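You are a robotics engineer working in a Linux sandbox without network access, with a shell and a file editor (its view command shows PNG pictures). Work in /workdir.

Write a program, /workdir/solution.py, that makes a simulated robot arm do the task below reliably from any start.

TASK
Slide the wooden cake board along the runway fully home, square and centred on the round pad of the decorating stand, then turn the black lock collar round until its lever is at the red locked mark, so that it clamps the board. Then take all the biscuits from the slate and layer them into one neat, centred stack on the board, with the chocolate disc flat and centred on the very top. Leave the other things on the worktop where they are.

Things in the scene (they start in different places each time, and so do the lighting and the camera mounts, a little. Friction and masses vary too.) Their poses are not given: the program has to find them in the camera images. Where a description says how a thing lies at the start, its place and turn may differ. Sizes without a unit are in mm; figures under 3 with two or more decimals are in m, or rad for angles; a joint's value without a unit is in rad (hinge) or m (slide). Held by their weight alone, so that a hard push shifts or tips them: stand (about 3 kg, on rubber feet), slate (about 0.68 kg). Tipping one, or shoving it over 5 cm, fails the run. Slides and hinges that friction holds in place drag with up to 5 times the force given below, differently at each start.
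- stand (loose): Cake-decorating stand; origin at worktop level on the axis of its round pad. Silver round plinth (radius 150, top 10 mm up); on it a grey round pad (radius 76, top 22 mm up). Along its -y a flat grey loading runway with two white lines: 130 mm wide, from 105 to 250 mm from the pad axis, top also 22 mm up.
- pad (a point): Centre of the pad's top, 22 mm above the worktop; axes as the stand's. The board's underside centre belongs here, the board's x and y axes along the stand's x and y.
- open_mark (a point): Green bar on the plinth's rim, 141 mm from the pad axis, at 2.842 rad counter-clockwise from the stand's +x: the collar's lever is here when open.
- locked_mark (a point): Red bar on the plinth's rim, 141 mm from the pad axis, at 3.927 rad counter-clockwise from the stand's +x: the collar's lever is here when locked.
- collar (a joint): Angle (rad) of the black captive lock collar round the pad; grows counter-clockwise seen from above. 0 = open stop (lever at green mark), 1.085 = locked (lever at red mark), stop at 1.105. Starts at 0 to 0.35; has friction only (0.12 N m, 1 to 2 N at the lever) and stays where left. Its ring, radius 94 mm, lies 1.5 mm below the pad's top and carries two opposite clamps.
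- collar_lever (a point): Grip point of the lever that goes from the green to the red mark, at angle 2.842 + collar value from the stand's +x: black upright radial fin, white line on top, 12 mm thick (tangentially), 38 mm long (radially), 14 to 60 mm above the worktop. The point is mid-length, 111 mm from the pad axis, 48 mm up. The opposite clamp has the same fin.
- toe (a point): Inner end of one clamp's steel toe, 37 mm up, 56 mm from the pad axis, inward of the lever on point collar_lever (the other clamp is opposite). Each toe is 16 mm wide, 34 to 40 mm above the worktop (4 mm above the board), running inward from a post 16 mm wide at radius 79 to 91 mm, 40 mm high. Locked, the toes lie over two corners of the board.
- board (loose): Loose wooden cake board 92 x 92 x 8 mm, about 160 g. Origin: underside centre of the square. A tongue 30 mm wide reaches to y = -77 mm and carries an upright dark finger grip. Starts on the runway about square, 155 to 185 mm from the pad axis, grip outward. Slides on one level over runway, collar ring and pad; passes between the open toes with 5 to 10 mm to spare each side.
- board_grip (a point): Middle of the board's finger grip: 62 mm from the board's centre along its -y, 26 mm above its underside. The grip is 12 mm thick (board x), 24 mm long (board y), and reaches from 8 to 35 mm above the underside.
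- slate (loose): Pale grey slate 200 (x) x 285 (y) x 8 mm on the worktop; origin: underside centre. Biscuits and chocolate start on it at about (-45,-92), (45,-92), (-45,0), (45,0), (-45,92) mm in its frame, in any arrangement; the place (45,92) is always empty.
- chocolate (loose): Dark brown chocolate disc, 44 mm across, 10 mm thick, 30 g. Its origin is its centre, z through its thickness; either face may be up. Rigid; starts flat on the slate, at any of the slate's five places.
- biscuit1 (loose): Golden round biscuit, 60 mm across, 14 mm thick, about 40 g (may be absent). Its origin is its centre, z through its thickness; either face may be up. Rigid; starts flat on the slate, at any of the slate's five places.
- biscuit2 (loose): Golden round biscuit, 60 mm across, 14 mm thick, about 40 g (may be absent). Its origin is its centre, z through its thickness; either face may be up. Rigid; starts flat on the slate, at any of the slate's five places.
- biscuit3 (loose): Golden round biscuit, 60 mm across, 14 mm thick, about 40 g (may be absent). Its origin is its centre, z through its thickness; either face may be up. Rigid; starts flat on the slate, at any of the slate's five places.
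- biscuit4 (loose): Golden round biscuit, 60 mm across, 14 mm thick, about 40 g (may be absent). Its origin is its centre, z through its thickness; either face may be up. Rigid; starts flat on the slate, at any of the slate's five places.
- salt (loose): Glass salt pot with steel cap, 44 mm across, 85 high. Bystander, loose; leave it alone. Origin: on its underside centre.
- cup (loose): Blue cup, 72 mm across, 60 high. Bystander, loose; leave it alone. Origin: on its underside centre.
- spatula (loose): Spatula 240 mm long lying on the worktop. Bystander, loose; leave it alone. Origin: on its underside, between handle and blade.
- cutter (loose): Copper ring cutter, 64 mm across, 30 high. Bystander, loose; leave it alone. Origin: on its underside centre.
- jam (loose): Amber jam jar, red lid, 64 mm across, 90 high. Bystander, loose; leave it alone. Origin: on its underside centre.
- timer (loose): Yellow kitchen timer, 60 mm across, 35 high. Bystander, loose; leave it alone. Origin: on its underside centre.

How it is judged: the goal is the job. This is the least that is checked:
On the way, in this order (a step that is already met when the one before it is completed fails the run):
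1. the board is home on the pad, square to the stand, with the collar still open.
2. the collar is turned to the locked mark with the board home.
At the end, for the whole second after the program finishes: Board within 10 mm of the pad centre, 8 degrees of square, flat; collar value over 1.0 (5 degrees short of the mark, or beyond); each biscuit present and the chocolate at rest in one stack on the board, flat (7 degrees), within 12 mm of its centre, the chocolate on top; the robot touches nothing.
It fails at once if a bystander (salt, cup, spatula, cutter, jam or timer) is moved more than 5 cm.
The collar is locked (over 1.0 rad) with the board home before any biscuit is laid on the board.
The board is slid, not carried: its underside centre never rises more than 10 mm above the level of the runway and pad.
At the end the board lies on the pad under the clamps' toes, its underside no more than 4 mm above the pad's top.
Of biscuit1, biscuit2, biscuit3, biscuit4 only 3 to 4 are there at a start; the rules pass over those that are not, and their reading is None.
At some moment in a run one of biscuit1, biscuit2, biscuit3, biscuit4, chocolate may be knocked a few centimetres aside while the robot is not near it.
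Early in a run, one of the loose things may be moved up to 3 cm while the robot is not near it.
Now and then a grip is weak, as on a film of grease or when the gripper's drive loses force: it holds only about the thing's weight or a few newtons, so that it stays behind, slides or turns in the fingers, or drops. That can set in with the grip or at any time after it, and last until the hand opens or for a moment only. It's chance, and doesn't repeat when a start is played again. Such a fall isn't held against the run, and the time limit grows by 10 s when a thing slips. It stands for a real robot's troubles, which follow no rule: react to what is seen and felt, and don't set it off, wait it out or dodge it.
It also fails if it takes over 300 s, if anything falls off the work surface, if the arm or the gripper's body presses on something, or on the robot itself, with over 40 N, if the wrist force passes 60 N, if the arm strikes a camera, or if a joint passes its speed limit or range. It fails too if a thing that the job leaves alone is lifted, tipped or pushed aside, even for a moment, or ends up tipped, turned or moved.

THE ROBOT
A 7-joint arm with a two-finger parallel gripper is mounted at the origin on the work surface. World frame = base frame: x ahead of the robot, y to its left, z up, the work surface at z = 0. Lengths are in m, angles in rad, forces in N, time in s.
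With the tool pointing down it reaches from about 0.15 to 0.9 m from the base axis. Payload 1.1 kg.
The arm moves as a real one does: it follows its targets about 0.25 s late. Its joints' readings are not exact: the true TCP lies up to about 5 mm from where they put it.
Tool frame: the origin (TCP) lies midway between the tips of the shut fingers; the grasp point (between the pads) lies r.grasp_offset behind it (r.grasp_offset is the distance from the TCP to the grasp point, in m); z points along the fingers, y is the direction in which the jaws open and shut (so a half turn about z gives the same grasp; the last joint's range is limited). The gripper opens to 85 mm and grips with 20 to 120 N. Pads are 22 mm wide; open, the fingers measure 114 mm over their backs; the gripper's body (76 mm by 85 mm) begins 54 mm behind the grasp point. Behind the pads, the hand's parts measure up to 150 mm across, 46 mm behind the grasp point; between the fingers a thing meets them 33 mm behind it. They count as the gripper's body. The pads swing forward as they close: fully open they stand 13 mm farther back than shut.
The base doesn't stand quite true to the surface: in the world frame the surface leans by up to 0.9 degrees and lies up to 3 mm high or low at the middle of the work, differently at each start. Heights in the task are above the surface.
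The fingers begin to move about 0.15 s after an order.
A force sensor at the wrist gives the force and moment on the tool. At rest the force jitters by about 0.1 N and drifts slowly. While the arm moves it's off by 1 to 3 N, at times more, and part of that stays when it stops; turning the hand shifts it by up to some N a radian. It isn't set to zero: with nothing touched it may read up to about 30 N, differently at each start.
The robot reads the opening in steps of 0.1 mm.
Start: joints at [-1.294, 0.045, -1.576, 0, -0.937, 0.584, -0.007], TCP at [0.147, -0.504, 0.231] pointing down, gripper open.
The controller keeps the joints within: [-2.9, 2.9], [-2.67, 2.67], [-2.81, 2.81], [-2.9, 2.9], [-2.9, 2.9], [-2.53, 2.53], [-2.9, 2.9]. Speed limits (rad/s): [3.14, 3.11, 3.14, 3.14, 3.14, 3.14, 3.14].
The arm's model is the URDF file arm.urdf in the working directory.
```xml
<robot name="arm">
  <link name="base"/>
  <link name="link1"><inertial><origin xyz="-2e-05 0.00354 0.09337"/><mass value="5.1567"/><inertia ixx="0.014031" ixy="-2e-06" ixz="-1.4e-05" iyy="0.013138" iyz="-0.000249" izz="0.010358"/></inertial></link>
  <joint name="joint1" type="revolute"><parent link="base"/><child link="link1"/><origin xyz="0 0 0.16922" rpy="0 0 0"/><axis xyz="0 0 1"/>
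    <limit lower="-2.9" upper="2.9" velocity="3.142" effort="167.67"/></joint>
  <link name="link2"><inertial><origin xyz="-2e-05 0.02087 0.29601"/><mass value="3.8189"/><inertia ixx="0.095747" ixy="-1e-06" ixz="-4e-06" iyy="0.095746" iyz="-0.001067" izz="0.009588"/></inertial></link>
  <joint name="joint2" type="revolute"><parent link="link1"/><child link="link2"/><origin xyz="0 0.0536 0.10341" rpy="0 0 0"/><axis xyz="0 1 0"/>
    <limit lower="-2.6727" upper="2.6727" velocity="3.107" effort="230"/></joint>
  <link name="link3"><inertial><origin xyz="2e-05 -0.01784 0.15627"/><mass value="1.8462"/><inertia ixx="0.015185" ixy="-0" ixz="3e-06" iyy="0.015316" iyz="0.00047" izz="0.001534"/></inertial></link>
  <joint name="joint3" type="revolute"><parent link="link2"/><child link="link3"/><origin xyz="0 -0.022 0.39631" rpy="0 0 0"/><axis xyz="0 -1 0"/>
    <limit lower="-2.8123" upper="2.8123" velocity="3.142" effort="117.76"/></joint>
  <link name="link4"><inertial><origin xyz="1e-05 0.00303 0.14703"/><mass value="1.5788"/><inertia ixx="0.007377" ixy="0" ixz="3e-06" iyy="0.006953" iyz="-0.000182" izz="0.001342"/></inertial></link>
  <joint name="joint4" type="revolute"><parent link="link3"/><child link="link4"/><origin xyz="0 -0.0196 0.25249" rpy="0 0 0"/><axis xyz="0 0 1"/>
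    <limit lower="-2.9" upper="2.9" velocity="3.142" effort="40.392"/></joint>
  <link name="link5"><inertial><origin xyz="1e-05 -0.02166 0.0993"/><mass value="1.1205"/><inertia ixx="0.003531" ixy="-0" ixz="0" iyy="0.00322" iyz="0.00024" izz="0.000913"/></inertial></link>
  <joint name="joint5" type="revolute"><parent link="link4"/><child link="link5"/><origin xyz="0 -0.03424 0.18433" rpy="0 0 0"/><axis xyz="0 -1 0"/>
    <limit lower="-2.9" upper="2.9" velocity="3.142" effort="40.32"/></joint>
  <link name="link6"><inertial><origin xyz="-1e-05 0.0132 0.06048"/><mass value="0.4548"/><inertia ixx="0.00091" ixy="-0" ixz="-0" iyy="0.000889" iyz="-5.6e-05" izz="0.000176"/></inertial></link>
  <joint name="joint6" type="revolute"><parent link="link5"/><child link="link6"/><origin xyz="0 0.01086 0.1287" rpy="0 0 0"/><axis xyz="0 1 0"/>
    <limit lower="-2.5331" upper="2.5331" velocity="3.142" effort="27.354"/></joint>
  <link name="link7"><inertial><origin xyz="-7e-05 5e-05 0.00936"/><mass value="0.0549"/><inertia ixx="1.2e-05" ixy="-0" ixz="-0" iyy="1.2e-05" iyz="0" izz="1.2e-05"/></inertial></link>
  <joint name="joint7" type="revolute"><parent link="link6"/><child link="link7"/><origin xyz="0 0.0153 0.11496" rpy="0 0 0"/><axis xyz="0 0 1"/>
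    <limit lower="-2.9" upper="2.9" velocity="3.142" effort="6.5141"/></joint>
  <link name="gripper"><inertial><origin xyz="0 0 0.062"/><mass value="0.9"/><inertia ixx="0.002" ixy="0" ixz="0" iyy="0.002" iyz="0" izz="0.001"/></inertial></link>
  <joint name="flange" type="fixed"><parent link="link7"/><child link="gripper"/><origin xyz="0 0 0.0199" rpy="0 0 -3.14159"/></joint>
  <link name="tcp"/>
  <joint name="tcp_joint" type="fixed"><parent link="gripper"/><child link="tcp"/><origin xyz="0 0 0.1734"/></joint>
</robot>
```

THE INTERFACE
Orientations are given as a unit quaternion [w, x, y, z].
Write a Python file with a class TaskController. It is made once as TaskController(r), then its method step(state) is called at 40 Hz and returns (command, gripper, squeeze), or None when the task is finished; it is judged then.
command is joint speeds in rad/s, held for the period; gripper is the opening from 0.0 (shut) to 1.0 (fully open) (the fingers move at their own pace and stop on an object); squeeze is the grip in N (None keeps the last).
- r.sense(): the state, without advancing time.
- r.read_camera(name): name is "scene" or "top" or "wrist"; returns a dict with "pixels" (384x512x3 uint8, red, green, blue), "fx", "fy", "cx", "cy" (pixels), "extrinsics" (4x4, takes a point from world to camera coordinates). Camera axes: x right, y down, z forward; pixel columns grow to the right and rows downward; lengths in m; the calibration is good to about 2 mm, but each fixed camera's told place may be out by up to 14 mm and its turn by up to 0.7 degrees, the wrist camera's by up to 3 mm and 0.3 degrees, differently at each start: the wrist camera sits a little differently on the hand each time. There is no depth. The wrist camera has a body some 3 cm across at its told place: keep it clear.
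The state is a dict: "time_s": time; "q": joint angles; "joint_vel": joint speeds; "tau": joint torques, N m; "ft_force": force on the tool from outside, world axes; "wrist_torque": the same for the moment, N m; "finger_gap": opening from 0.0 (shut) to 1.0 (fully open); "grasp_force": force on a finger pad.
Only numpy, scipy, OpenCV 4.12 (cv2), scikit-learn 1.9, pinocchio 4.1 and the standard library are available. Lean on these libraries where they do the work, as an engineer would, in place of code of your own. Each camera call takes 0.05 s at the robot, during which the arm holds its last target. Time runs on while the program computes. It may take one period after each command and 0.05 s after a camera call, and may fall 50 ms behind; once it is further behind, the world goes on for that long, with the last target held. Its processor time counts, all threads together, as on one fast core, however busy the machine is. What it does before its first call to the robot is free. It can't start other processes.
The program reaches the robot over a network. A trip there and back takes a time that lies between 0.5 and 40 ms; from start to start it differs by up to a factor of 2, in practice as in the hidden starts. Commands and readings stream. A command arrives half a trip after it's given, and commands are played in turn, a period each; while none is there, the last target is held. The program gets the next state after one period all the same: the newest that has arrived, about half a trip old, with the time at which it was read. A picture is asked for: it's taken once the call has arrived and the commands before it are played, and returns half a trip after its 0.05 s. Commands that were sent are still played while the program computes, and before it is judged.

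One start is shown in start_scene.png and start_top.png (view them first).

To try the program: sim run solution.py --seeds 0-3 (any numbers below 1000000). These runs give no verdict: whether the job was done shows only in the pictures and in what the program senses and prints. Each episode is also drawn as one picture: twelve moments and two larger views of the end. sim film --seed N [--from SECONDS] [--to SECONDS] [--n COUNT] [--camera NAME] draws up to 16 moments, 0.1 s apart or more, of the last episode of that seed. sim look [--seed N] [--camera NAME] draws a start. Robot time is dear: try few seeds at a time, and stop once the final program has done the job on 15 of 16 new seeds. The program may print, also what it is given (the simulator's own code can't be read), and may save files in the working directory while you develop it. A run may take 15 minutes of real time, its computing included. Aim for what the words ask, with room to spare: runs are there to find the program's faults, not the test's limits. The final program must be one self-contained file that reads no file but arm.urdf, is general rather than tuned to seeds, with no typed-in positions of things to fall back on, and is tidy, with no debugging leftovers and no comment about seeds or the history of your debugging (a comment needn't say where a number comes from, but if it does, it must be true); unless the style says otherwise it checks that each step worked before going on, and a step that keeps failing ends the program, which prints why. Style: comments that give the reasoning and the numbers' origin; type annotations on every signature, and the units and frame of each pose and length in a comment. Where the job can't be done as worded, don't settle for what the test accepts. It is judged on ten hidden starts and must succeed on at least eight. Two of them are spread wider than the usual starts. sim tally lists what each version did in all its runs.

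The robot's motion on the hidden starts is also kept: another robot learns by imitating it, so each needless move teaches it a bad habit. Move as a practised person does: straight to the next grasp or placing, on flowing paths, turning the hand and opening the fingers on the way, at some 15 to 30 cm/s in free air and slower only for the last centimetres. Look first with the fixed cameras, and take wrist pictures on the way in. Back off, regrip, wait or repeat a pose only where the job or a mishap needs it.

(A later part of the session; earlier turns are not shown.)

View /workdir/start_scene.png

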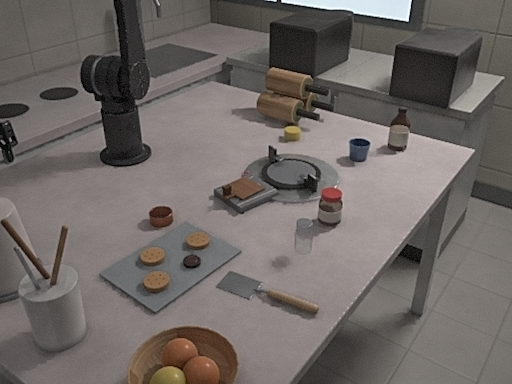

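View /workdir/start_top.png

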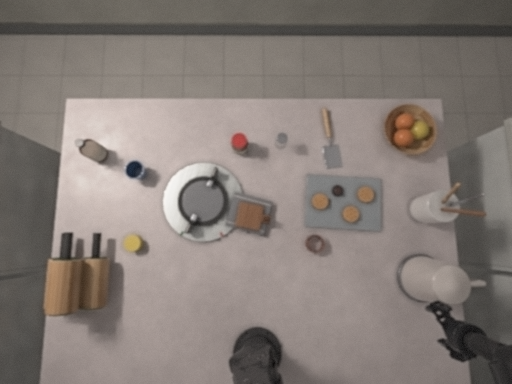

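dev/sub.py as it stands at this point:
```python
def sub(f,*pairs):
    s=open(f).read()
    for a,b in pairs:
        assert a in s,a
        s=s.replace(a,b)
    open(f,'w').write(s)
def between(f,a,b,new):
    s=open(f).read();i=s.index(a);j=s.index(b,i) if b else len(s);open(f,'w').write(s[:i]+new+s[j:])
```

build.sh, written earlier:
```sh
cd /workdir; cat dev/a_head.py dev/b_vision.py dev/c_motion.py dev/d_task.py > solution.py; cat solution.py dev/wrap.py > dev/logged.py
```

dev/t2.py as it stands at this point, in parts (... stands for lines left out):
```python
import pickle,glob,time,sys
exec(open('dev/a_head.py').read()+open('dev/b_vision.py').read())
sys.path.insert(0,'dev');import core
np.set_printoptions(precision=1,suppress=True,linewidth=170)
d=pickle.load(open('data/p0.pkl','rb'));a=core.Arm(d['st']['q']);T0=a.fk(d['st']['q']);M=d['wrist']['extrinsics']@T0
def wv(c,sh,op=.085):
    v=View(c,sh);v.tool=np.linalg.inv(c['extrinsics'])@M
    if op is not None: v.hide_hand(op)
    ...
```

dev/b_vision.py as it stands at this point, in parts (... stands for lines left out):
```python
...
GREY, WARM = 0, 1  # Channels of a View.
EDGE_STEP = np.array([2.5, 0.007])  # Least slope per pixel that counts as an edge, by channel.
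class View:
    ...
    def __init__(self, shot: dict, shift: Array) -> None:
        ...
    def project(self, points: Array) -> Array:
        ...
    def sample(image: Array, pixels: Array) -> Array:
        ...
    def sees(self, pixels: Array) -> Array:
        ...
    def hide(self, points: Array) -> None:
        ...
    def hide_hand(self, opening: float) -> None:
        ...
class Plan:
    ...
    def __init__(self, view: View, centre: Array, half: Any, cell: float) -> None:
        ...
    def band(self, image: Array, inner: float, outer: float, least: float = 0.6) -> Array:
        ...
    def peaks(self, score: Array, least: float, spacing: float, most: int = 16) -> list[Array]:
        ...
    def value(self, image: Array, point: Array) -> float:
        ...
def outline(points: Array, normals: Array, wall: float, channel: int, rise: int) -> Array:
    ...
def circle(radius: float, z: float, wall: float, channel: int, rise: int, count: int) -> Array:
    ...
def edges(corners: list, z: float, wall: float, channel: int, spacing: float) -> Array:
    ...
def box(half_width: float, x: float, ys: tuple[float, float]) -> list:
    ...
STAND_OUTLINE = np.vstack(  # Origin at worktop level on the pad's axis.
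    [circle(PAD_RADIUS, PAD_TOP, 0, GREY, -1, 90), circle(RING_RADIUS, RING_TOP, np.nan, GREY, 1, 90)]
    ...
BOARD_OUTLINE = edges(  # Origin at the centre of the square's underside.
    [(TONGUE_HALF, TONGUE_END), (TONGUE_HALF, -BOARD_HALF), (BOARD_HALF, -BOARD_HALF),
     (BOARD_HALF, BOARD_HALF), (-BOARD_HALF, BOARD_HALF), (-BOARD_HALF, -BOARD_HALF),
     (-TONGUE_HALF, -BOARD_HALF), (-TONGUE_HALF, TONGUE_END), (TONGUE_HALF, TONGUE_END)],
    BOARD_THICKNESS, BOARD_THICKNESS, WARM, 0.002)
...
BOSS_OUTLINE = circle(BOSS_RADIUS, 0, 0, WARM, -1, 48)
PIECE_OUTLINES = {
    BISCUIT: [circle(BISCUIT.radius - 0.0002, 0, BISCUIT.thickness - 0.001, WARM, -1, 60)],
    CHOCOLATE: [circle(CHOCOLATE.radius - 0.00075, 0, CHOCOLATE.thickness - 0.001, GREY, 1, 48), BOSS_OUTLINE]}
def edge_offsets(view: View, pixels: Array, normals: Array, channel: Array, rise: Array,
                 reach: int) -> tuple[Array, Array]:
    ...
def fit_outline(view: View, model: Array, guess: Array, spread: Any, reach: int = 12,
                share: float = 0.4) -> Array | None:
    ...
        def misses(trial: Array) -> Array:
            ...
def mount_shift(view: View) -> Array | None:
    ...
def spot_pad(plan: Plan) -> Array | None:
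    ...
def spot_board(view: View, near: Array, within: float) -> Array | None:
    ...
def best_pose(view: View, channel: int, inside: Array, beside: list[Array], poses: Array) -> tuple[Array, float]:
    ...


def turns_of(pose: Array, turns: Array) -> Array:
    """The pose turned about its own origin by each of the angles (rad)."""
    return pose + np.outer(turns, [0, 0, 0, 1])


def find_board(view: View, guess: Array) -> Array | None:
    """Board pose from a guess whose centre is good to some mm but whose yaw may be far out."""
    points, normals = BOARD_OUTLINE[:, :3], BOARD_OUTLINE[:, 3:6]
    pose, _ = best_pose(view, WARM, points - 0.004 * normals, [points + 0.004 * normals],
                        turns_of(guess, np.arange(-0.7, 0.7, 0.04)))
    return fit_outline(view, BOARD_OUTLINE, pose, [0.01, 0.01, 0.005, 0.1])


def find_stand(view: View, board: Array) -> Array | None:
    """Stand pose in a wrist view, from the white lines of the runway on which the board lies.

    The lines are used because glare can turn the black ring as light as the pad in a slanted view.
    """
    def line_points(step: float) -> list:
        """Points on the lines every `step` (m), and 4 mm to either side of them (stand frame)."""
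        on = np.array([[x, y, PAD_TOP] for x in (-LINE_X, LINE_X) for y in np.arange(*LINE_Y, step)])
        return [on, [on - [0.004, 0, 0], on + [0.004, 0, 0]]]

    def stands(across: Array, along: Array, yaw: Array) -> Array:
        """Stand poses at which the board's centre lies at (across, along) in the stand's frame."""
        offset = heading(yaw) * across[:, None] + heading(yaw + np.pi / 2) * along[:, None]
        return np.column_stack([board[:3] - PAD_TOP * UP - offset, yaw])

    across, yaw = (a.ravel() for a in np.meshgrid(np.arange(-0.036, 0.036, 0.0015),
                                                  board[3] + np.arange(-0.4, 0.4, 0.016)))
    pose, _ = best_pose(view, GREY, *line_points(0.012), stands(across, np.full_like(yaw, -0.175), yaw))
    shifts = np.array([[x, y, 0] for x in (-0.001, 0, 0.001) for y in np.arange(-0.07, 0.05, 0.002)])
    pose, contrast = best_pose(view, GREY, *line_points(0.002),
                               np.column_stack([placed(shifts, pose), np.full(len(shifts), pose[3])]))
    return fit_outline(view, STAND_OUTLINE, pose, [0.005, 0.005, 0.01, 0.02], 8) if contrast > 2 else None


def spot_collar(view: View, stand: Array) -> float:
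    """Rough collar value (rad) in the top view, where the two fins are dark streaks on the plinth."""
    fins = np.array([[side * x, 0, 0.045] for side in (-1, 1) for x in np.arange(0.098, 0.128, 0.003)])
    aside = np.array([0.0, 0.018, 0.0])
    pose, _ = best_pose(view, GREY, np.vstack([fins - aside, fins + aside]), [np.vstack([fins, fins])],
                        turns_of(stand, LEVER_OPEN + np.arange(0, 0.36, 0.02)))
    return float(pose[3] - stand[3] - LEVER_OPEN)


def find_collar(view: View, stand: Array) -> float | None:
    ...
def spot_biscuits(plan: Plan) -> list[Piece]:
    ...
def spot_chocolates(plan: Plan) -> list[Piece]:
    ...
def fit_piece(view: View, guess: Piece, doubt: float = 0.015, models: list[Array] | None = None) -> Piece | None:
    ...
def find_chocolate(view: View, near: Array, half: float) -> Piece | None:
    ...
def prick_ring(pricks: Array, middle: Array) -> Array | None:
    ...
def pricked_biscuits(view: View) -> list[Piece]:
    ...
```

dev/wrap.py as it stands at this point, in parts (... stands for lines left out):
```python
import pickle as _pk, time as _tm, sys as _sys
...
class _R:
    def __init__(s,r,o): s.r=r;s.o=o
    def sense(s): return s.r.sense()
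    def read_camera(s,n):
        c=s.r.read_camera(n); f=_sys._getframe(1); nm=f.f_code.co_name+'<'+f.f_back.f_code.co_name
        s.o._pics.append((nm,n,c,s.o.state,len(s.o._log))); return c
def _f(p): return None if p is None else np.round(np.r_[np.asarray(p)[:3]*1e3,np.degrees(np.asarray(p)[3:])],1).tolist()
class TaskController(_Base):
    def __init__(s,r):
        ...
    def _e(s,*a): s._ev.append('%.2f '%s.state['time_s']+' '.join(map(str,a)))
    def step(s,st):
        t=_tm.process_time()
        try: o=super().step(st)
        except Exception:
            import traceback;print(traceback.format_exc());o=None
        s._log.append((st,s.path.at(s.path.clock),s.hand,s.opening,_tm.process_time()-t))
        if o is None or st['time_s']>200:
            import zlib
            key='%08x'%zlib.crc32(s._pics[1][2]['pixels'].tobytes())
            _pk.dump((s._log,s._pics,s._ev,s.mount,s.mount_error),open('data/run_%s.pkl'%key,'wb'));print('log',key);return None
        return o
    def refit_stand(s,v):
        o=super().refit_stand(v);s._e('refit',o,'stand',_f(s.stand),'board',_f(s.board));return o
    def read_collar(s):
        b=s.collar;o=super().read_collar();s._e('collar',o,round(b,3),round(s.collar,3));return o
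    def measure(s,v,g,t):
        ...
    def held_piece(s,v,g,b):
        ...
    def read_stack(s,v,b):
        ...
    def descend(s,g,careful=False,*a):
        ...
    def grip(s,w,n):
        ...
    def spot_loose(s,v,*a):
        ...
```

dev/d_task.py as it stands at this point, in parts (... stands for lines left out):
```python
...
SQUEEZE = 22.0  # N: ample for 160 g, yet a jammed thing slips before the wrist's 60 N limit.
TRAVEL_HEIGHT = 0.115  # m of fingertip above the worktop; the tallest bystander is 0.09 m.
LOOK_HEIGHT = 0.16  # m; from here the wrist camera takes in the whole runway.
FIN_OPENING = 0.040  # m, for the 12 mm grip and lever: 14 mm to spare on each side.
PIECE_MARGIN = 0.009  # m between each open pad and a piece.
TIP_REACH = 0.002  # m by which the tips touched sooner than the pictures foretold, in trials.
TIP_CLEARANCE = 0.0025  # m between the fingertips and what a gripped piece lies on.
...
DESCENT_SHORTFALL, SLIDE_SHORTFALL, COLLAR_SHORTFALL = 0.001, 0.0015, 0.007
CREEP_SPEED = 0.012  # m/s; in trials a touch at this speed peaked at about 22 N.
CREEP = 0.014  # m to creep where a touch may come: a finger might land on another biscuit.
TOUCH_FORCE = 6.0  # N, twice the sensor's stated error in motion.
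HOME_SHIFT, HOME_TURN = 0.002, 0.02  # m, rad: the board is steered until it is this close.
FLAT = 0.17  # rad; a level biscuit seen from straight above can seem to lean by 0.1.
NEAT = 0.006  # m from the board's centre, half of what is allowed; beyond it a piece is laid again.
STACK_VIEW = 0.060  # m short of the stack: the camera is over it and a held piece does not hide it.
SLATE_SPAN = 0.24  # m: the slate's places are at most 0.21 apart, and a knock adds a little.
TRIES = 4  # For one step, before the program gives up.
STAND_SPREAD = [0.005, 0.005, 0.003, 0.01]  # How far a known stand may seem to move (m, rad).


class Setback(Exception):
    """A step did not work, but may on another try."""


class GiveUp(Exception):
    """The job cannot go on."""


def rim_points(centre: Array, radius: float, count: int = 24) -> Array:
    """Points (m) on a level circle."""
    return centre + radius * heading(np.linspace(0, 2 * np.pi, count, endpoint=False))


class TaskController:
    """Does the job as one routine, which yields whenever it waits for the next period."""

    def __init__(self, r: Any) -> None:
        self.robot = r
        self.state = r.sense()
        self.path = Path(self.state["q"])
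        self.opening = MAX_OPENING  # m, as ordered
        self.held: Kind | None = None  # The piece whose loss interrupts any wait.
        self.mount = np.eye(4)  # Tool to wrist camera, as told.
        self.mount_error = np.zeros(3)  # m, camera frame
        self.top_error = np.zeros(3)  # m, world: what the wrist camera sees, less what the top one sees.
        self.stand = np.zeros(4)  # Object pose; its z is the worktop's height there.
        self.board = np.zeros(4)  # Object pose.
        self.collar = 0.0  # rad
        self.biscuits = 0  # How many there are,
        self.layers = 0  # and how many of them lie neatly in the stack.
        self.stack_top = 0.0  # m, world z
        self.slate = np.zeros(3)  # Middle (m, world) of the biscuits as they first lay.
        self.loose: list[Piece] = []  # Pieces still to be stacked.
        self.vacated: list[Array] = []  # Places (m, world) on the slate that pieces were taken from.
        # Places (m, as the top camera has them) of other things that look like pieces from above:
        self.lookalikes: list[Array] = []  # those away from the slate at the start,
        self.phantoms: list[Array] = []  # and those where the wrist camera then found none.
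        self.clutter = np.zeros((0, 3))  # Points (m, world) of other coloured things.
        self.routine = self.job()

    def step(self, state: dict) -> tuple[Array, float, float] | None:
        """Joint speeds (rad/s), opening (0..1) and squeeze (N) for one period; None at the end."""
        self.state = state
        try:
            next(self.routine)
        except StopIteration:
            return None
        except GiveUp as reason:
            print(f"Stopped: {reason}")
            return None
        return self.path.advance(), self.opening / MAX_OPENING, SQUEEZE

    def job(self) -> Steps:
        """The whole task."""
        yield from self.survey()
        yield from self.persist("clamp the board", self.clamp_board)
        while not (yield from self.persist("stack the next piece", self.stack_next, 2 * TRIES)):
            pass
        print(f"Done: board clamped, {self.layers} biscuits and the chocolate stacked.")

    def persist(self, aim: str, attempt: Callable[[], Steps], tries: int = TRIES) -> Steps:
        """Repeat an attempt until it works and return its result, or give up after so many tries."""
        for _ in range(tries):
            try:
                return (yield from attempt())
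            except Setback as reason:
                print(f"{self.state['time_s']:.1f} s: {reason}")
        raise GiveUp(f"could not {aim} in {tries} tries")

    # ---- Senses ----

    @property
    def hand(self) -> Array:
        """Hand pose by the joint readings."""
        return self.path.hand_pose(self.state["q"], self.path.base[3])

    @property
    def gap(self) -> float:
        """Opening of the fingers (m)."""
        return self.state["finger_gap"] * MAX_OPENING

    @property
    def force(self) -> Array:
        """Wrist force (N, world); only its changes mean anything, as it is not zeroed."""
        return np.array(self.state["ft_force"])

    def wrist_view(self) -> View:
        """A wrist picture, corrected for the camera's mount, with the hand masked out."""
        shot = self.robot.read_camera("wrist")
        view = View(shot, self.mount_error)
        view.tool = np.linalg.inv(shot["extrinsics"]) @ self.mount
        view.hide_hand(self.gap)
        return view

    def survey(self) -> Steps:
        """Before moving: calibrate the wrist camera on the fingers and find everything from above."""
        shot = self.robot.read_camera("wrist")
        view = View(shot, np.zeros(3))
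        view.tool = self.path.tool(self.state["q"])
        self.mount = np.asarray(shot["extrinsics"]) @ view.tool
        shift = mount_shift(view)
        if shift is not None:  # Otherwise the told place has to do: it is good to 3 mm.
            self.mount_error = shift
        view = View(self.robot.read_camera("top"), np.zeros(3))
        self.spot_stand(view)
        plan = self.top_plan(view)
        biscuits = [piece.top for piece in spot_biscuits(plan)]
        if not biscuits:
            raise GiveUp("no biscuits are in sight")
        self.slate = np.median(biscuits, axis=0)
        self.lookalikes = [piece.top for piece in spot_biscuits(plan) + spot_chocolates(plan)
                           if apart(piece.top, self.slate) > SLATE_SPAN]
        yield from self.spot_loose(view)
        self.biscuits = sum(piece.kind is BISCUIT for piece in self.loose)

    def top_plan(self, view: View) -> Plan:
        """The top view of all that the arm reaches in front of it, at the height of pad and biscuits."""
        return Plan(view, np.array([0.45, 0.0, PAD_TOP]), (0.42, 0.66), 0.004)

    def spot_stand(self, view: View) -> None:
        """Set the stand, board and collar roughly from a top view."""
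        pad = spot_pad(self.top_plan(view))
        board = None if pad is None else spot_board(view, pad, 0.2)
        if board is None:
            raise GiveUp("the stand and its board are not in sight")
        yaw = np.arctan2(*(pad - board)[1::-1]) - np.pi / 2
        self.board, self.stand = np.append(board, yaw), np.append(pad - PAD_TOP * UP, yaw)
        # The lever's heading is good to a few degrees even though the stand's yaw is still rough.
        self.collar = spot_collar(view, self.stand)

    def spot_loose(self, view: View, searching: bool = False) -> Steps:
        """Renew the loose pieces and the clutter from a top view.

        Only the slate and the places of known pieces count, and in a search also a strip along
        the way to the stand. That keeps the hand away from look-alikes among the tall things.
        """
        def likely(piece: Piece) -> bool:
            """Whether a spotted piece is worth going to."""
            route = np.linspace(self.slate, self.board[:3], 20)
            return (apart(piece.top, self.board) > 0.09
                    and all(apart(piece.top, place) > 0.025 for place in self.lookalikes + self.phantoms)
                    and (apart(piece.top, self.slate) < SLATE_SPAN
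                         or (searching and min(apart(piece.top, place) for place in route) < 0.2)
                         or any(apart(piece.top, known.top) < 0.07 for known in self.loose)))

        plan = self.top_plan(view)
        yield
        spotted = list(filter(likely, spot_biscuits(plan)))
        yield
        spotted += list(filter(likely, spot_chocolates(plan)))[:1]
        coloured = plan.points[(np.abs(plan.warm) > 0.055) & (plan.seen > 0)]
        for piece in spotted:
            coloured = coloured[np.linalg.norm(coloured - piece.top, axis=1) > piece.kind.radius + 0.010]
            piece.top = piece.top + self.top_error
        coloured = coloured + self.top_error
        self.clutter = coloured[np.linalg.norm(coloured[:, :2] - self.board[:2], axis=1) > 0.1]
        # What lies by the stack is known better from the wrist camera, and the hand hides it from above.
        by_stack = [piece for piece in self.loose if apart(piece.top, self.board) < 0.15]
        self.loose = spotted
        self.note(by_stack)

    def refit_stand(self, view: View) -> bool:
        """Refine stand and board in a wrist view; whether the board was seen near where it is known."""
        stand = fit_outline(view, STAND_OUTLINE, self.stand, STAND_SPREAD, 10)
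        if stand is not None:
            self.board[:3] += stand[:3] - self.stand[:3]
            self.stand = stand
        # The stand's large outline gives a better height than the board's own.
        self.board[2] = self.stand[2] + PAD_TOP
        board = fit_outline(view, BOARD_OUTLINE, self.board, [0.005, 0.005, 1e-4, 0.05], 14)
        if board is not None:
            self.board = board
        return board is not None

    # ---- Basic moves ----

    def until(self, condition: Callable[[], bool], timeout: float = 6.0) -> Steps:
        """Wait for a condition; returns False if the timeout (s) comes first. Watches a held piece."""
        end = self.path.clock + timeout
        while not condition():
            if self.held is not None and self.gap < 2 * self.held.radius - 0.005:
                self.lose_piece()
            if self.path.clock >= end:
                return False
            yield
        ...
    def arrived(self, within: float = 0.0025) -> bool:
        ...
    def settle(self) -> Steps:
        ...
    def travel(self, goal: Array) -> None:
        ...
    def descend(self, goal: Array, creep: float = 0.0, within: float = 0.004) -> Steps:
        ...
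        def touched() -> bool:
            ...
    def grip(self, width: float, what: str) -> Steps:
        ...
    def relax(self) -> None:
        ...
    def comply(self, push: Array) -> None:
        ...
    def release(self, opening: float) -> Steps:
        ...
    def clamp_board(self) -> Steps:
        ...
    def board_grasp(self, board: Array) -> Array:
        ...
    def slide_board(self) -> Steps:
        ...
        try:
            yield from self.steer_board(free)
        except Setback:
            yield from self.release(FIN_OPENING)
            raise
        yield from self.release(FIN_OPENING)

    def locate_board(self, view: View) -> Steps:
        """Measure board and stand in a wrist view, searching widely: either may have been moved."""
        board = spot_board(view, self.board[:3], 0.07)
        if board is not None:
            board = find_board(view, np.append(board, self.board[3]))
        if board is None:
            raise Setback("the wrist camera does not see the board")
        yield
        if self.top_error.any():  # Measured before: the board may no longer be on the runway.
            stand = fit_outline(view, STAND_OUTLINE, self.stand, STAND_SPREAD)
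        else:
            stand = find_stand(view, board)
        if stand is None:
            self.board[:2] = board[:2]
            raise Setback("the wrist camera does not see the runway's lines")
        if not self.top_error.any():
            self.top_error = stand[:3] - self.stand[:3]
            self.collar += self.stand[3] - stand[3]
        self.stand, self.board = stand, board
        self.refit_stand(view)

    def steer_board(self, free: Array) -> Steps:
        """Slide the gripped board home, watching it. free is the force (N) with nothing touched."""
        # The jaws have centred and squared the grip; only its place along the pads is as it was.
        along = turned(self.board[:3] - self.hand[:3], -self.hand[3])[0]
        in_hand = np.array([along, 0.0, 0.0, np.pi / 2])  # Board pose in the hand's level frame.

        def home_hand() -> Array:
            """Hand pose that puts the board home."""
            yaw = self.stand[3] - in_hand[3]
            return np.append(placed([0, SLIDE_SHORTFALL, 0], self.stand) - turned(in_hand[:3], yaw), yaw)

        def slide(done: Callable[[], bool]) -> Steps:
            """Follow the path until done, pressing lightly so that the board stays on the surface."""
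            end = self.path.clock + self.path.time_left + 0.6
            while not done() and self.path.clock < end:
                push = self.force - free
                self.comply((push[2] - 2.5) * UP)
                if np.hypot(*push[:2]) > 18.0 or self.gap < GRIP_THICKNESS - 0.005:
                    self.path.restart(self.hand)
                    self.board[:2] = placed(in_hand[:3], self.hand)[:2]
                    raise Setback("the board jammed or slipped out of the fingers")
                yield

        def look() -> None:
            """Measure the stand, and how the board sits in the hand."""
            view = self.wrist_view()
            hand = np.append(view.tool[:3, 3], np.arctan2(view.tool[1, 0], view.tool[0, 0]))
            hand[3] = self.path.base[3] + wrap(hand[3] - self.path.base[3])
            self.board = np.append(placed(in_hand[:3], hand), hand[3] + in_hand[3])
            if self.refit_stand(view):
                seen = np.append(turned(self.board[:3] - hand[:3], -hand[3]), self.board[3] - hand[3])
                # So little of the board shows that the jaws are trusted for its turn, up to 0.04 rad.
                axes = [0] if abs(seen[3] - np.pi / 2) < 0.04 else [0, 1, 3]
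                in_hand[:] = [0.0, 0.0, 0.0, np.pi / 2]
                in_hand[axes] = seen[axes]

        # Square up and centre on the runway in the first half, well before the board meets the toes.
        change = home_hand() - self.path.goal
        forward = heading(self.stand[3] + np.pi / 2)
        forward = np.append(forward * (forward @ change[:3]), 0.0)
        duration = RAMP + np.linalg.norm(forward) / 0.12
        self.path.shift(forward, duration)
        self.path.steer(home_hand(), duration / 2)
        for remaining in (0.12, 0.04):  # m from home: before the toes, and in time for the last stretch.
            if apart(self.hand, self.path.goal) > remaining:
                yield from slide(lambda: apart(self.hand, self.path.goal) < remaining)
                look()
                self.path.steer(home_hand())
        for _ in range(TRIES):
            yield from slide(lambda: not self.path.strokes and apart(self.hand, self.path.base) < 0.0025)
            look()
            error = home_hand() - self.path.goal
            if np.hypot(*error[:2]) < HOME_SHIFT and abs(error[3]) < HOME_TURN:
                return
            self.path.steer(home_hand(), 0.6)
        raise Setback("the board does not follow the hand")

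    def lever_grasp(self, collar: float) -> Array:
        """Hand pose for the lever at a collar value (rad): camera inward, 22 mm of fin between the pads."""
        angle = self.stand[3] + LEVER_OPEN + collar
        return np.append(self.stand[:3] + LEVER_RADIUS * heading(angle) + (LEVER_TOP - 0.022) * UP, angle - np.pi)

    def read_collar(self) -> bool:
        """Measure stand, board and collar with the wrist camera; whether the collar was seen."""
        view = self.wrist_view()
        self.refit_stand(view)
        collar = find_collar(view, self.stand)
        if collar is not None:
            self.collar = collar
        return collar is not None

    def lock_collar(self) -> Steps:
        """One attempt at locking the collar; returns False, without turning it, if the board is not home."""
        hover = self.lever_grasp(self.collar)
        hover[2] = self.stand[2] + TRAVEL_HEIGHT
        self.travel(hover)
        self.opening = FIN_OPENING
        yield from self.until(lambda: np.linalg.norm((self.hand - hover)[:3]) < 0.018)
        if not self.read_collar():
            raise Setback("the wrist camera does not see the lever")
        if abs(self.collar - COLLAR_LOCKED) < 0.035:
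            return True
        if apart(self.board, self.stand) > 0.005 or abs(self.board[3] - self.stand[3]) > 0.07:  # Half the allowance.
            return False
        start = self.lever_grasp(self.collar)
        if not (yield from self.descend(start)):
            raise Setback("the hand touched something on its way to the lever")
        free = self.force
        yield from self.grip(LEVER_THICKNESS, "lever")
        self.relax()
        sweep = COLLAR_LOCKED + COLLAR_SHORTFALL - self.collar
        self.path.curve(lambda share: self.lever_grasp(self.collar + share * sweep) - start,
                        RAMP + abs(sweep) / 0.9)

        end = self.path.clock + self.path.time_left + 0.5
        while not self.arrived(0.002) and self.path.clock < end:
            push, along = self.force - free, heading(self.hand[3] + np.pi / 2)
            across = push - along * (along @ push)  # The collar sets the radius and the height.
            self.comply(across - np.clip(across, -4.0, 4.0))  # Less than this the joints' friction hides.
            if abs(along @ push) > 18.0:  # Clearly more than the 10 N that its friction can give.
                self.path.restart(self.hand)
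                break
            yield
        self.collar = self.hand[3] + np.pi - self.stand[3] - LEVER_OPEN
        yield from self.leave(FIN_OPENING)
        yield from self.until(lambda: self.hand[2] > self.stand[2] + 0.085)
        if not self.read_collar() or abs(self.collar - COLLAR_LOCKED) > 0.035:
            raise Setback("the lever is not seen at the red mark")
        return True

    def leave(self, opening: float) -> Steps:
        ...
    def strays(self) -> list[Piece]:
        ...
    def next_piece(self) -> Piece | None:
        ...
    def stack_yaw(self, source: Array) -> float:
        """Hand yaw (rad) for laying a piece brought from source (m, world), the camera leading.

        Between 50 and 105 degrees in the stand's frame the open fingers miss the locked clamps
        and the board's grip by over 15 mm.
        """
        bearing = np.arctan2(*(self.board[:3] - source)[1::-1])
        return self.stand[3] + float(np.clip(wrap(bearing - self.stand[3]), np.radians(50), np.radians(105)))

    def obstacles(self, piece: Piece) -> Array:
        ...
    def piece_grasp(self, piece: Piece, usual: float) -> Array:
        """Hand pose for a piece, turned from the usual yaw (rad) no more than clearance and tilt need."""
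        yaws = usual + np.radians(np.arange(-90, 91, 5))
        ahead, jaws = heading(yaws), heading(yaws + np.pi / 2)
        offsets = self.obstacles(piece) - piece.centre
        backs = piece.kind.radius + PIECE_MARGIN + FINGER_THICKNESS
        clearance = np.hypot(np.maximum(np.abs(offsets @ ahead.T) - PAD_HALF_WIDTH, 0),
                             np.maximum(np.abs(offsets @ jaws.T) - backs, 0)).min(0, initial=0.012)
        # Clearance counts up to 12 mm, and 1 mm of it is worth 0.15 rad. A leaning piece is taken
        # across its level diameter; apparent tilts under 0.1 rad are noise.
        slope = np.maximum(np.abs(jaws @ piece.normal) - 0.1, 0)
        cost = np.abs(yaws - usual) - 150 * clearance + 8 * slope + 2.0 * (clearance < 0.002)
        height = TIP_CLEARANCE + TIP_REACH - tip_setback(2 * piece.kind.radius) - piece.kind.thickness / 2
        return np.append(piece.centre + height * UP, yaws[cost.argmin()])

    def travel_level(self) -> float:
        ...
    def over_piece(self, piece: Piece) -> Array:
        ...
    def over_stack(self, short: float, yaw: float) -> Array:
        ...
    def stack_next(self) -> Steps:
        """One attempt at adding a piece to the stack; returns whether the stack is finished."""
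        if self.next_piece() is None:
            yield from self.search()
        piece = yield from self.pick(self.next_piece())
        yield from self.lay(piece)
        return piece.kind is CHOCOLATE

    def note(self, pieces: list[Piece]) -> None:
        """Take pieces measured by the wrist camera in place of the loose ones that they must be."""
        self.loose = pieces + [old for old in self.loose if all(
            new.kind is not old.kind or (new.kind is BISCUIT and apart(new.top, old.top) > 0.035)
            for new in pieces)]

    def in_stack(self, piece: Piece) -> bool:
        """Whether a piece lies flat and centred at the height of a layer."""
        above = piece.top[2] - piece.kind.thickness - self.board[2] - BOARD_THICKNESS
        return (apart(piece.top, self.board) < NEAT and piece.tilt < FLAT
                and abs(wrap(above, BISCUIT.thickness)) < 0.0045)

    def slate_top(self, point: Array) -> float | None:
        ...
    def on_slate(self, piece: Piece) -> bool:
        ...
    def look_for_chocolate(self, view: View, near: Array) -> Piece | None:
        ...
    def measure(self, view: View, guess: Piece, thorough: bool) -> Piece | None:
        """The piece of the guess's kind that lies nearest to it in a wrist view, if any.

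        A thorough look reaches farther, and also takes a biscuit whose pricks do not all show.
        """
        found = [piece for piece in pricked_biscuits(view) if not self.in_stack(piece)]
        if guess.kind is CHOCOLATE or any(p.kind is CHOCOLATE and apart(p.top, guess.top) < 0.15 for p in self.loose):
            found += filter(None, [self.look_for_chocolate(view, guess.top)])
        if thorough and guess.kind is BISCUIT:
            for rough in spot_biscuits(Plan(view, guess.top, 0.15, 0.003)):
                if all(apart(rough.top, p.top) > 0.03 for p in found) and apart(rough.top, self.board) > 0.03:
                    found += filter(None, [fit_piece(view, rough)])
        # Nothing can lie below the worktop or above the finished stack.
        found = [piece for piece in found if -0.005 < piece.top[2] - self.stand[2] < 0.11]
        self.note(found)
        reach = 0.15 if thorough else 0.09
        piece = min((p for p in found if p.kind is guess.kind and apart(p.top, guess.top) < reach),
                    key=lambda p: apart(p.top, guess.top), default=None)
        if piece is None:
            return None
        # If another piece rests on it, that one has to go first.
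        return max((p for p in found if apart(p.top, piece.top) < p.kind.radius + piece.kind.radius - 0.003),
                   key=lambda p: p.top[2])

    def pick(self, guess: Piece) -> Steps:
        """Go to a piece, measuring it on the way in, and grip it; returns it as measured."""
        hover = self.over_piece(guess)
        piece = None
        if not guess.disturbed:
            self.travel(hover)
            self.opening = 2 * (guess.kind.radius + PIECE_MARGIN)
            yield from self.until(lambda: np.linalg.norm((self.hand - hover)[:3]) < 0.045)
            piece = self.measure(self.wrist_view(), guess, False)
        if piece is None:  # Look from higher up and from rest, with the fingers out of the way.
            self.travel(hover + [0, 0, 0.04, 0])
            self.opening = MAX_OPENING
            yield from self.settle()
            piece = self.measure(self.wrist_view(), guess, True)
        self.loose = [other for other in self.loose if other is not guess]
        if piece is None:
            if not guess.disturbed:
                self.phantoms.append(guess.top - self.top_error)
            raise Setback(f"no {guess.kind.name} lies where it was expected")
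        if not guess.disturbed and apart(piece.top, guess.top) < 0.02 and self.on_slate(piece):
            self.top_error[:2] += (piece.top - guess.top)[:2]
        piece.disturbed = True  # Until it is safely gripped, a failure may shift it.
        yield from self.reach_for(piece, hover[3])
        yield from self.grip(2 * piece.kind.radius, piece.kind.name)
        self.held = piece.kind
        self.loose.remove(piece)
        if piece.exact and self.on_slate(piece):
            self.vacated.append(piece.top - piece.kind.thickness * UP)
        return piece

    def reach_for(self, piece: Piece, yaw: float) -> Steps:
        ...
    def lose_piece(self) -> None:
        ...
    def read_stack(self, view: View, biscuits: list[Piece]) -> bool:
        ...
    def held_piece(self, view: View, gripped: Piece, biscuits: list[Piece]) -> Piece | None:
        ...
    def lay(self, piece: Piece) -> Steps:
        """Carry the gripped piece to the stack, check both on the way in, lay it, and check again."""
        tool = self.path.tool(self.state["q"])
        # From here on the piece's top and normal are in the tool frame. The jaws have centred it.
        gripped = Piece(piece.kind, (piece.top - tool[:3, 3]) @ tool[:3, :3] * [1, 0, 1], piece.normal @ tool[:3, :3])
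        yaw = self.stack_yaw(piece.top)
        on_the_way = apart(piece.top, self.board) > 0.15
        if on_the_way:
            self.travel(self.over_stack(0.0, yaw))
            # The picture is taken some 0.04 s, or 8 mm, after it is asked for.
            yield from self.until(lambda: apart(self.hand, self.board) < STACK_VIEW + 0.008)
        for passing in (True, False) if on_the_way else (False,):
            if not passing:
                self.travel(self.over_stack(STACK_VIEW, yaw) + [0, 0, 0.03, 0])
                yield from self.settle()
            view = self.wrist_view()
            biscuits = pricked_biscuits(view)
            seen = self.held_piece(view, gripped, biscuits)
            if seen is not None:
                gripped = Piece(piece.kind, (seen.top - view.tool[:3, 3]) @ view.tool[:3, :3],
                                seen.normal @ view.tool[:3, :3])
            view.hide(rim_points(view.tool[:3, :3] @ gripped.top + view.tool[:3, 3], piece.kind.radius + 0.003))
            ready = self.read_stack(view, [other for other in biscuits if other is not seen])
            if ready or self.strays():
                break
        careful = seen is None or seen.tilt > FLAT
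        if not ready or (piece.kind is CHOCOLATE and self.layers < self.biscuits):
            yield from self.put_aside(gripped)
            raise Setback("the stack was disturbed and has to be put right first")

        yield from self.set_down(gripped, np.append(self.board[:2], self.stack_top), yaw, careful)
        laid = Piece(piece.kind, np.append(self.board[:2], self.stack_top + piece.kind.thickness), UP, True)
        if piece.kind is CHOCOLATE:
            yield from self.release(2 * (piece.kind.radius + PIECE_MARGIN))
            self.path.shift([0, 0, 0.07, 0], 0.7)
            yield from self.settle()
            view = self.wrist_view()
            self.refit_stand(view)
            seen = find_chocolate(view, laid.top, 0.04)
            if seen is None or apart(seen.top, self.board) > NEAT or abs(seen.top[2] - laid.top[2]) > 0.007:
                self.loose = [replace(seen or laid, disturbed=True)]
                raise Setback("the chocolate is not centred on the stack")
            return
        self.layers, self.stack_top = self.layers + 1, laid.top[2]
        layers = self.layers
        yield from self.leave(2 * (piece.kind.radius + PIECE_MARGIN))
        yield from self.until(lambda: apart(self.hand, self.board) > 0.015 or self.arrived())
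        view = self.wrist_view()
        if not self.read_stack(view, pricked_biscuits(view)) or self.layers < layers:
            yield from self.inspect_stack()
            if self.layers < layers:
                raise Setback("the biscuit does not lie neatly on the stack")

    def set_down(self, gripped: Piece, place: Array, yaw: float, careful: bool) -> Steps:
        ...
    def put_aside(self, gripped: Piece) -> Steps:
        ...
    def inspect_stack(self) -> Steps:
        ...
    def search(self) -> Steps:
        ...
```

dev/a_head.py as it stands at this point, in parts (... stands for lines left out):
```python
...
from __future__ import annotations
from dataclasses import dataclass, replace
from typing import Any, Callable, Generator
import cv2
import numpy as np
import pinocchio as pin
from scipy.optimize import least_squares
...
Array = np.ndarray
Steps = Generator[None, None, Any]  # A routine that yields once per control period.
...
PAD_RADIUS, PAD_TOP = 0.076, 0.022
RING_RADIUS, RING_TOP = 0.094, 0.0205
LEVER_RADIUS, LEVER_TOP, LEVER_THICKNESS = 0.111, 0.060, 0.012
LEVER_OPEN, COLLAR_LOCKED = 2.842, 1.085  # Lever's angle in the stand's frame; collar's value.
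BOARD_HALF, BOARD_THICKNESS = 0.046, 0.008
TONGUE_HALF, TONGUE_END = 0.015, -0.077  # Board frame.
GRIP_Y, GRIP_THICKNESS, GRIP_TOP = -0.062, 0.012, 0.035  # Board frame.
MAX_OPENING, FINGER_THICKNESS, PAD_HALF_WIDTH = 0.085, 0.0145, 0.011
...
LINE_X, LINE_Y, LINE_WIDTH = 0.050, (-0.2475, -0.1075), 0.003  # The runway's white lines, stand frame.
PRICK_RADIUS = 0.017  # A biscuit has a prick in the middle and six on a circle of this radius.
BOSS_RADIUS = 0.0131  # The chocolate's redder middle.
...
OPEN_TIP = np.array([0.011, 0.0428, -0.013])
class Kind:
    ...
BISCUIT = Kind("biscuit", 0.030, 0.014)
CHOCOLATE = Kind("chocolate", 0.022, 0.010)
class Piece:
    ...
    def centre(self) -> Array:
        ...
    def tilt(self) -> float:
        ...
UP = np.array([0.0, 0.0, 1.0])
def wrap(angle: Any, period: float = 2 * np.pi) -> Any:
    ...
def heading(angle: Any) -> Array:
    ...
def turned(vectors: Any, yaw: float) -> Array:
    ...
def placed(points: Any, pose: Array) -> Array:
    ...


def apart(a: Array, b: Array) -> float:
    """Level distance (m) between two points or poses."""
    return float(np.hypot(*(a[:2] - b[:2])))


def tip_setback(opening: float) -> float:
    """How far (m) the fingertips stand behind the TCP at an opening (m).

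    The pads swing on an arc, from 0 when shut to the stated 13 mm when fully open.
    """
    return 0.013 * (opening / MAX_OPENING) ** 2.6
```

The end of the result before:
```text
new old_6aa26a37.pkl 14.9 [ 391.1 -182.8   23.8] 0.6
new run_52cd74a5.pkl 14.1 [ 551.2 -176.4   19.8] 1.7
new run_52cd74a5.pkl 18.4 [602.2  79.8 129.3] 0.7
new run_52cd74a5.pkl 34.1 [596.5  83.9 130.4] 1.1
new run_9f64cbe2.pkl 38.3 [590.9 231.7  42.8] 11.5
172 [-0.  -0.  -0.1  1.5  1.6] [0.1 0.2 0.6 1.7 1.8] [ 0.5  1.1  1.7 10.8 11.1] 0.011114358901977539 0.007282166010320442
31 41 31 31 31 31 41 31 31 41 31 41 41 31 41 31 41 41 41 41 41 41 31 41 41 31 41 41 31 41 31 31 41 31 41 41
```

```bash
cd /workdir; python3 - <<'E'
import sys;sys.path.insert(0,'dev')
from sub import *
V='dev/b_vision.py';T='dev/d_task.py'
between(V,'def find_board','def find_stand','''def shifts_of(pose: Array, across: Any, along: Any) -> Array:
    """The pose shifted by every pair of distances (m) along its own x and y, the least shifted first."""
    shifts = np.array([[x, y, 0.0] for x in across for y in along])
    shifts = shifts[np.argsort(np.linalg.norm(shifts, axis=1))]
    return np.column_stack([placed(shifts, pose), np.full(len(shifts), pose[3])])


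def find_board(view: View, guesses: Array, doubt: float) -> Array | None:
    """Board pose, fitted from the best of the guessed poses (k, 4). Its height is known to `doubt` (m)."""
    points, normals = BOARD_OUTLINE[:, :3], BOARD_OUTLINE[:, 3:6]
    pose, _ = best_pose(view, WARM, points - 0.003 * normals, [points + 0.003 * normals], guesses)
    return fit_outline(view, BOARD_OUTLINE, pose, [0.005, 0.005, doubt, 0.05], 14)


def track_stand(view: View, known: Array) -> Array | None:
    """Stand pose near a known one; if it is not there, its ring is searched for 4.5 cm around."""
    spread = [0.005, 0.005, 0.003, 0.01]
    pose = fit_outline(view, STAND_OUTLINE, known, spread, 10)
    if pose is not None:
        return pose
    pad, ring, plinth = (rim_points(PAD_TOP * UP, radius, 30) for radius in (0.072, 0.085, 0.099))
    steps = np.arange(-0.045, 0.046, 0.003)
    pose, _ = best_pose(view, GREY, np.vstack([pad, plinth]), [np.vstack([ring, ring])],
                        shifts_of(known, steps, steps))
    pose, contrast = best_pose(view, GREY, *line_points(0.004), turns_of(pose, np.arange(-0.2, 0.2, 0.008)))
    return fit_outline(view, STAND_OUTLINE, np.append(pose[:3], pose[3] if contrast > 1 else known[3]), spread, 10)


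def line_points(step: float) -> tuple[Array, list[Array]]:
    """Points on the runway's lines every `step` (m), and 4 mm to either side of them (stand frame)."""
    on = np.array([[x, y, PAD_TOP] for x in (-LINE_X, LINE_X) for y in np.arange(*LINE_Y, step)])
    return on, [on - [0.004, 0, 0], on + [0.004, 0, 0]]


''')
between(V,'    def line_points(step: float) -> list','def spot_collar','''    # Try the stand's yaw and the board's place across the runway, then the place along it.
    across, yaw = (grid.ravel() for grid in np.meshgrid(np.arange(-0.036, 0.036, 0.0015),
                                                        board[3] + np.arange(-0.4, 0.4, 0.016)))
    offsets = heading(yaw) * across[:, None] + heading(yaw + np.pi / 2) * np.mean(LINE_Y)
    pose, _ = best_pose(view, GREY, *line_points(0.012), np.column_stack([board[:3] - PAD_TOP * UP - offsets, yaw]))
    pose, contrast = best_pose(view, GREY, *line_points(0.002),
                               shifts_of(pose, (-0.001, 0, 0.001), np.arange(-0.07, 0.05, 0.002)))
    return fit_outline(view, STAND_OUTLINE, pose, [0.005, 0.005, 0.01, 0.02], 8) if contrast > 2 else None


''')
sub(V,("""            return None
    return view.rotation @ (told - pose)[:3]""","""            return None
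    shift = view.rotation @ (told - pose)[:3]
    return shift if np.linalg.norm(shift) < 0.007 else None  # Twice the stated error is a misfit."""))
s=open(T).read();i=s.index('def rim_points');j=s.index('class TaskController');rp=s[i:j];open(T,'w').write(s[:i]+s[j:])
sub('dev/a_head.py',("def tip_setback",rp+"def tip_setback"))
between(T,'    def refit_stand','    # ---- Basic moves','''    def refit_stand(self, view: View) -> bool:
        """Refine stand and board in a wrist view; whether the board was seen near where it is known."""
        stand = track_stand(view, self.stand)
        if stand is not None:
            self.board += stand - self.stand
            self.stand = stand
        # The stand's large outline gives a better height than the board's own.
        self.board[2] = self.stand[2] + PAD_TOP
        # A weak grip lets the board fall behind, along its own y.
        board = find_board(view, shifts_of(self.board, [0.0], np.arange(-0.03, 0.031, 0.002)), 1e-4)
        if board is not None:
            self.board = board
        return board is not None

    def board_is_home(self) -> bool:
        """Whether the board is centred and square, to about 60 % of what is allowed."""
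        return apart(self.board, self.stand) < 0.006 and abs(self.board[3] - self.stand[3]) < 0.085

''')
between(T,'    def locate_board','    def steer_board','''    def locate_board(self, view: View) -> Steps:
        """Measure board and stand in a wrist view, searching widely: either may have been moved."""
        board = spot_board(view, self.board[:3], 0.07)
        if board is not None:
            board = find_board(view, turns_of(np.append(board, self.board[3]), np.arange(-0.7, 0.7, 0.04)), 0.005)
        if board is None:
            raise Setback("the wrist camera does not see the board")
        self.board = board
        yield
        stand = track_stand(view, self.stand) if self.stand_measured else find_stand(view, board)
        if stand is None:
            raise Setback("the wrist camera does not see the stand")
        if not self.stand_measured:
            self.top_error = stand[:3] - self.stand[:3]
            self.collar += self.stand[3] - stand[3]  # The top view gave the lever's heading.
        self.stand, self.stand_measured = stand, True
        self.refit_stand(view)

''')
between(T,'    def read_collar','        start = self.lever_grasp','''    def read_collar(self) -> bool:
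        """Measure stand, board and collar with the wrist camera; whether the board is seen at home."""
        view = self.wrist_view()
        home = self.refit_stand(view) and self.board_is_home()
        collar = find_collar(view, self.stand)
        if collar is None:
            raise Setback("the wrist camera does not see the lever")
        self.collar = collar
        return home

    def collar_is_locked(self) -> bool:
        """Whether the lever points at the red mark, which is about 0.06 rad wide."""
        return abs(self.collar - COLLAR_LOCKED) < 0.035

    def lock_collar(self) -> Steps:
        """One attempt at locking the collar; returns False, without turning it, if the board is not home."""
        hover = self.lever_grasp(self.collar)
        hover[2] = self.travel_level()
        self.travel(hover)
        self.opening = FIN_OPENING
        yield from self.until(lambda: np.linalg.norm((self.hand - hover)[:3]) < 0.018)
        if not self.read_collar():
            return False
        if self.collar_is_locked():
            return True
''')
sub(T,("""        if not self.read_collar() or abs(self.collar - COLLAR_LOCKED) > 0.035:
            raise Setback("the lever is not seen at the red mark")
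""","""        self.read_collar()
        if not self.collar_is_locked():
            raise Setback("the lever is not at the red mark")
"""),
("STAND_SPREAD = [0.005, 0.005, 0.003, 0.01]  # How far a known stand may seem to move (m, rad).\n",""),
("        self.board = np.zeros(4)","        self.stand_measured = False  # Whether the wrist camera has seen it yet.\n        self.board = np.zeros(4)"),
("""        while not (yield from self.persist("stack the next piece", self.stack_next, 2 * TRIES)):
            pass
        print(f"Done: board clamped, {self.layers} biscuits and the chocolate stacked.")
""","""        for _ in range(3 * (self.biscuits + 1)):  # Enough to build the stack three times over.
            if (yield from self.persist("stack the next piece", self.stack_next, 2 * TRIES)):
                print(f"Done: board clamped, {self.layers} biscuits and the chocolate stacked.")
                return
        raise GiveUp("the stack keeps coming apart")
"""),
("""        if self.next_piece() is None:
            yield from self.search()
""","""        if not self.board_is_home():  # The toes stand clear above it, so it slides even when locked.
            yield from self.slide_board()
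        if self.next_piece() is None:
            yield from self.search()
"""),
("if not ready or (piece.kind","if not ready or not self.board_is_home() or (piece.kind"),
("the stack was disturbed and","the stack or its board was disturbed and"),
("""        bearing = np.arctan2(*(self.board[:3] - source)[1::-1])
""","""        bearing = np.arctan2(*(self.board[:3] - source)[1::-1])
        if apart(source, self.board) < 0.15:  # Too short a way to have a direction worth turning for.
            bearing = self.path.goal[3]
"""),
("""        height = TIP_CLEARANCE""","""        # The last joint takes up the angle between the arm's bearing and the hand's yaw.
        cost[np.abs(yaws - np.arctan2(piece.top[1], piece.top[0])) > 2.75] = np.inf
        height = TIP_CLEARANCE"""),
("""        if not guess.disturbed and apart(piece.top, guess.top) < 0.02 and self.on_slate(piece):
            self.top_error[:2] += (piece.top - guess.top)[:2]
""",""),
("""        self.note(found)
        reach""","""        self.align_top_view(found)
        self.note(found)
        reach"""),
("""    def in_stack(self""","""    def align_top_view(self, pieces: list[Piece]) -> None:
        \"\"\"Correct what the top camera gave by how far off it was for pieces now measured from close by.\"\"\"
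        rough = [old for old in self.loose if not (old.exact or old.disturbed)]
        errors = [(new.top - old.top) * [1, 1, 0] for new in pieces for old in rough
                  if new.kind is old.kind and apart(new.top, old.top) < 0.045]
        # One piece may have been knocked, so the least error counts, and a lone one only if it is small.
        error = min(errors, key=np.linalg.norm, default=np.zeros(3))
        if len(errors) > 1 or np.linalg.norm(error) < 0.02:
            self.top_error, self.clutter = self.top_error + error, self.clutter + error
            for old in rough:
                old.top = old.top + error

    def in_stack(self"""),
)
E
cat > dev/inject.py <<'E'


_Logged=TaskController
class TaskController(_Logged):
    """Dev only: lets go of things and mislays them on purpose, to exercise the recovery code."""
    def __init__(s,r):
        super().__init__(r); s._open=0; s._n=0; s._at=None; s._slip=None; s._mis=0
    def spot_stand(s,v):
        super().spot_stand(v)
        s._rng=g=np.random.default_rng(int(v.rgb.sum())%100000+SALT)
        d=np.r_[.03*heading(g.uniform(0,6.28)),0]; s.stand+=d; s.board+=d
        s._slip=g.uniform(.09,.2) if g.random()<.4 else None
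        s._plan={int(k):(['drop','drop','mis'][g.integers(3)]) for k in g.choice(np.arange(1,7),3,replace=False)}
        print('plan',s._plan,s._slip)
    def lay(s,p):
        s._n+=1; w=s._plan.get(s._n); s._at=None; s._mis=0
        if w=='drop': s._at=s._rng.uniform(.05,max(apart(p.top,s.board),.06)); print('drop at',round(s._at,3),p.kind.name)
        if w=='mis': s._mis=s._rng.uniform(.02,.06); print('mislay',round(s._mis,3),p.kind.name,s.layers)
        yield from super().lay(p)
    def set_down(s,g,place,yaw,c):
        if s._mis and apart(place,s.board)<.01:
            place=place+s._mis*heading(s._rng.uniform(0,6.28)); place[2]=max(place[2]+.003,s.stand[2]+.064); s._mis=0
        yield from super().set_down(g,place,yaw,c)
    def step(s,st):
        o=super().step(st)
        if o is None: return o
        if s._at and s.held and apart(s.hand,s.board)<s._at and s.hand[2]>.05: s._open=10; s._at=None
        if s._slip and s.opening==0 and s.gap<.013 and apart(s.hand,s.stand)<s._slip: s._open=14; s._slip=None
        if s._open: s._open-=1; return o[0],max(o[1],min(1,o[1]+.25)),o[2]
        return o
E
sed -i 's/>200:/>280:/' dev/wrap.py; cat >> dev/build.sh <<'E'
(cat dev/logged.py; echo "SALT=${SALT:-0}"; cat dev/inject.py) > dev/injected.py
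E
sh dev/build.sh; sim run dev/injected.py --seeds 10-13
```

```text
seed 10: ran (67.03 s, 0.07 s of it while the program computed)
  peaks (forces smoothed over 0.04 s; joint_speed as a share of its limit): {'wrist_N': 22.22, 'joint_speed': 0.49}
  printed:
    plan {6: 'drop', 4: 'mis', 1: 'drop'} None
    drop at 0.182 biscuit
    18.9 s: the biscuit slipped out of the fingers
    mislay 0.043 biscuit 2
    43.8 s: the biscuit does not lie neatly on the stack
    drop at 0.406 chocolate
    57.4 s: the chocolate slipped out of the fingers
    Done: board clamped, 3 biscuits and the chocolate stacked.
    log 751d83de
seed 11: ran (80.74 s, 0.06 s of it while the program computed)
  peaks (forces smoothed over 0.04 s; joint_speed as a share of its limit): {'wrist_N': 16.89, 'joint_speed': 0.46}
  printed:
    plan {5: 'mis', 3: 'mis', 2: 'drop'} None
    drop at 0.27 biscuit
    27.3 s: the biscuit slipped out of the fingers
    mislay 0.028 biscuit 1
    31.9 s: the biscuit slipped out of the fingers
    mislay 0.027 biscuit 2
    50.7 s: the biscuit does not lie neatly on the stack
    Done: board clamped, 4 biscuits and the chocolate stacked.
    log 734ab1ed
seed 12: ran (86.68 s, 0.13 s of it while the program computed)
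  peaks (forces smoothed over 0.04 s; joint_speed as a share of its limit): {'wrist_N': 17.32, 'joint_speed': 0.44}
  printed:
    plan {4: 'mis', 1: 'drop', 6: 'drop'} None
    drop at 0.413 biscuit
    17.9 s: the biscuit slipped out of the fingers
    39.7 s: the stack or its board was disturbed and has to be put right first
    mislay 0.043 biscuit 0
    47.3 s: the biscuit does not lie neatly on the stack
    drop at 0.297 biscuit
    61.0 s: the biscuit slipped out of the fingers
    Done: board clamped, 3 biscuits and the chocolate stacked.
    log db533a22
seed 13: ran (92.92 s, 0.08 s of it while the program computed)
  peaks (forces smoothed over 0.04 s; joint_speed as a share of its limit): {'wrist_N': 13.59, 'joint_speed': 0.5}
  printed:
    plan {1: 'drop', 3: 'mis', 2: 'mis'} None
    drop at 0.053 biscuit
    19.2 s: the biscuit slipped out of the fingers
    mislay 0.059 biscuit 0
    26.7 s: the biscuit does not lie neatly on the stack
    mislay 0.032 biscuit 0
    35.6 s: the biscuit does not lie neatly on the stack
    Done: board clamped, 4 biscuits and the chocolate stacked.
    log 2330b461
seed 10 drawn, picture: /workdir/pics/film_20_10.png
seed 11 drawn, picture: /workdir/pics/film_20_11.png
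seed 12 drawn, picture: /workdir/pics/film_20_12.png
seed 13 drawn, picture: /workdir/pics/film_20_13.png
4 run
```

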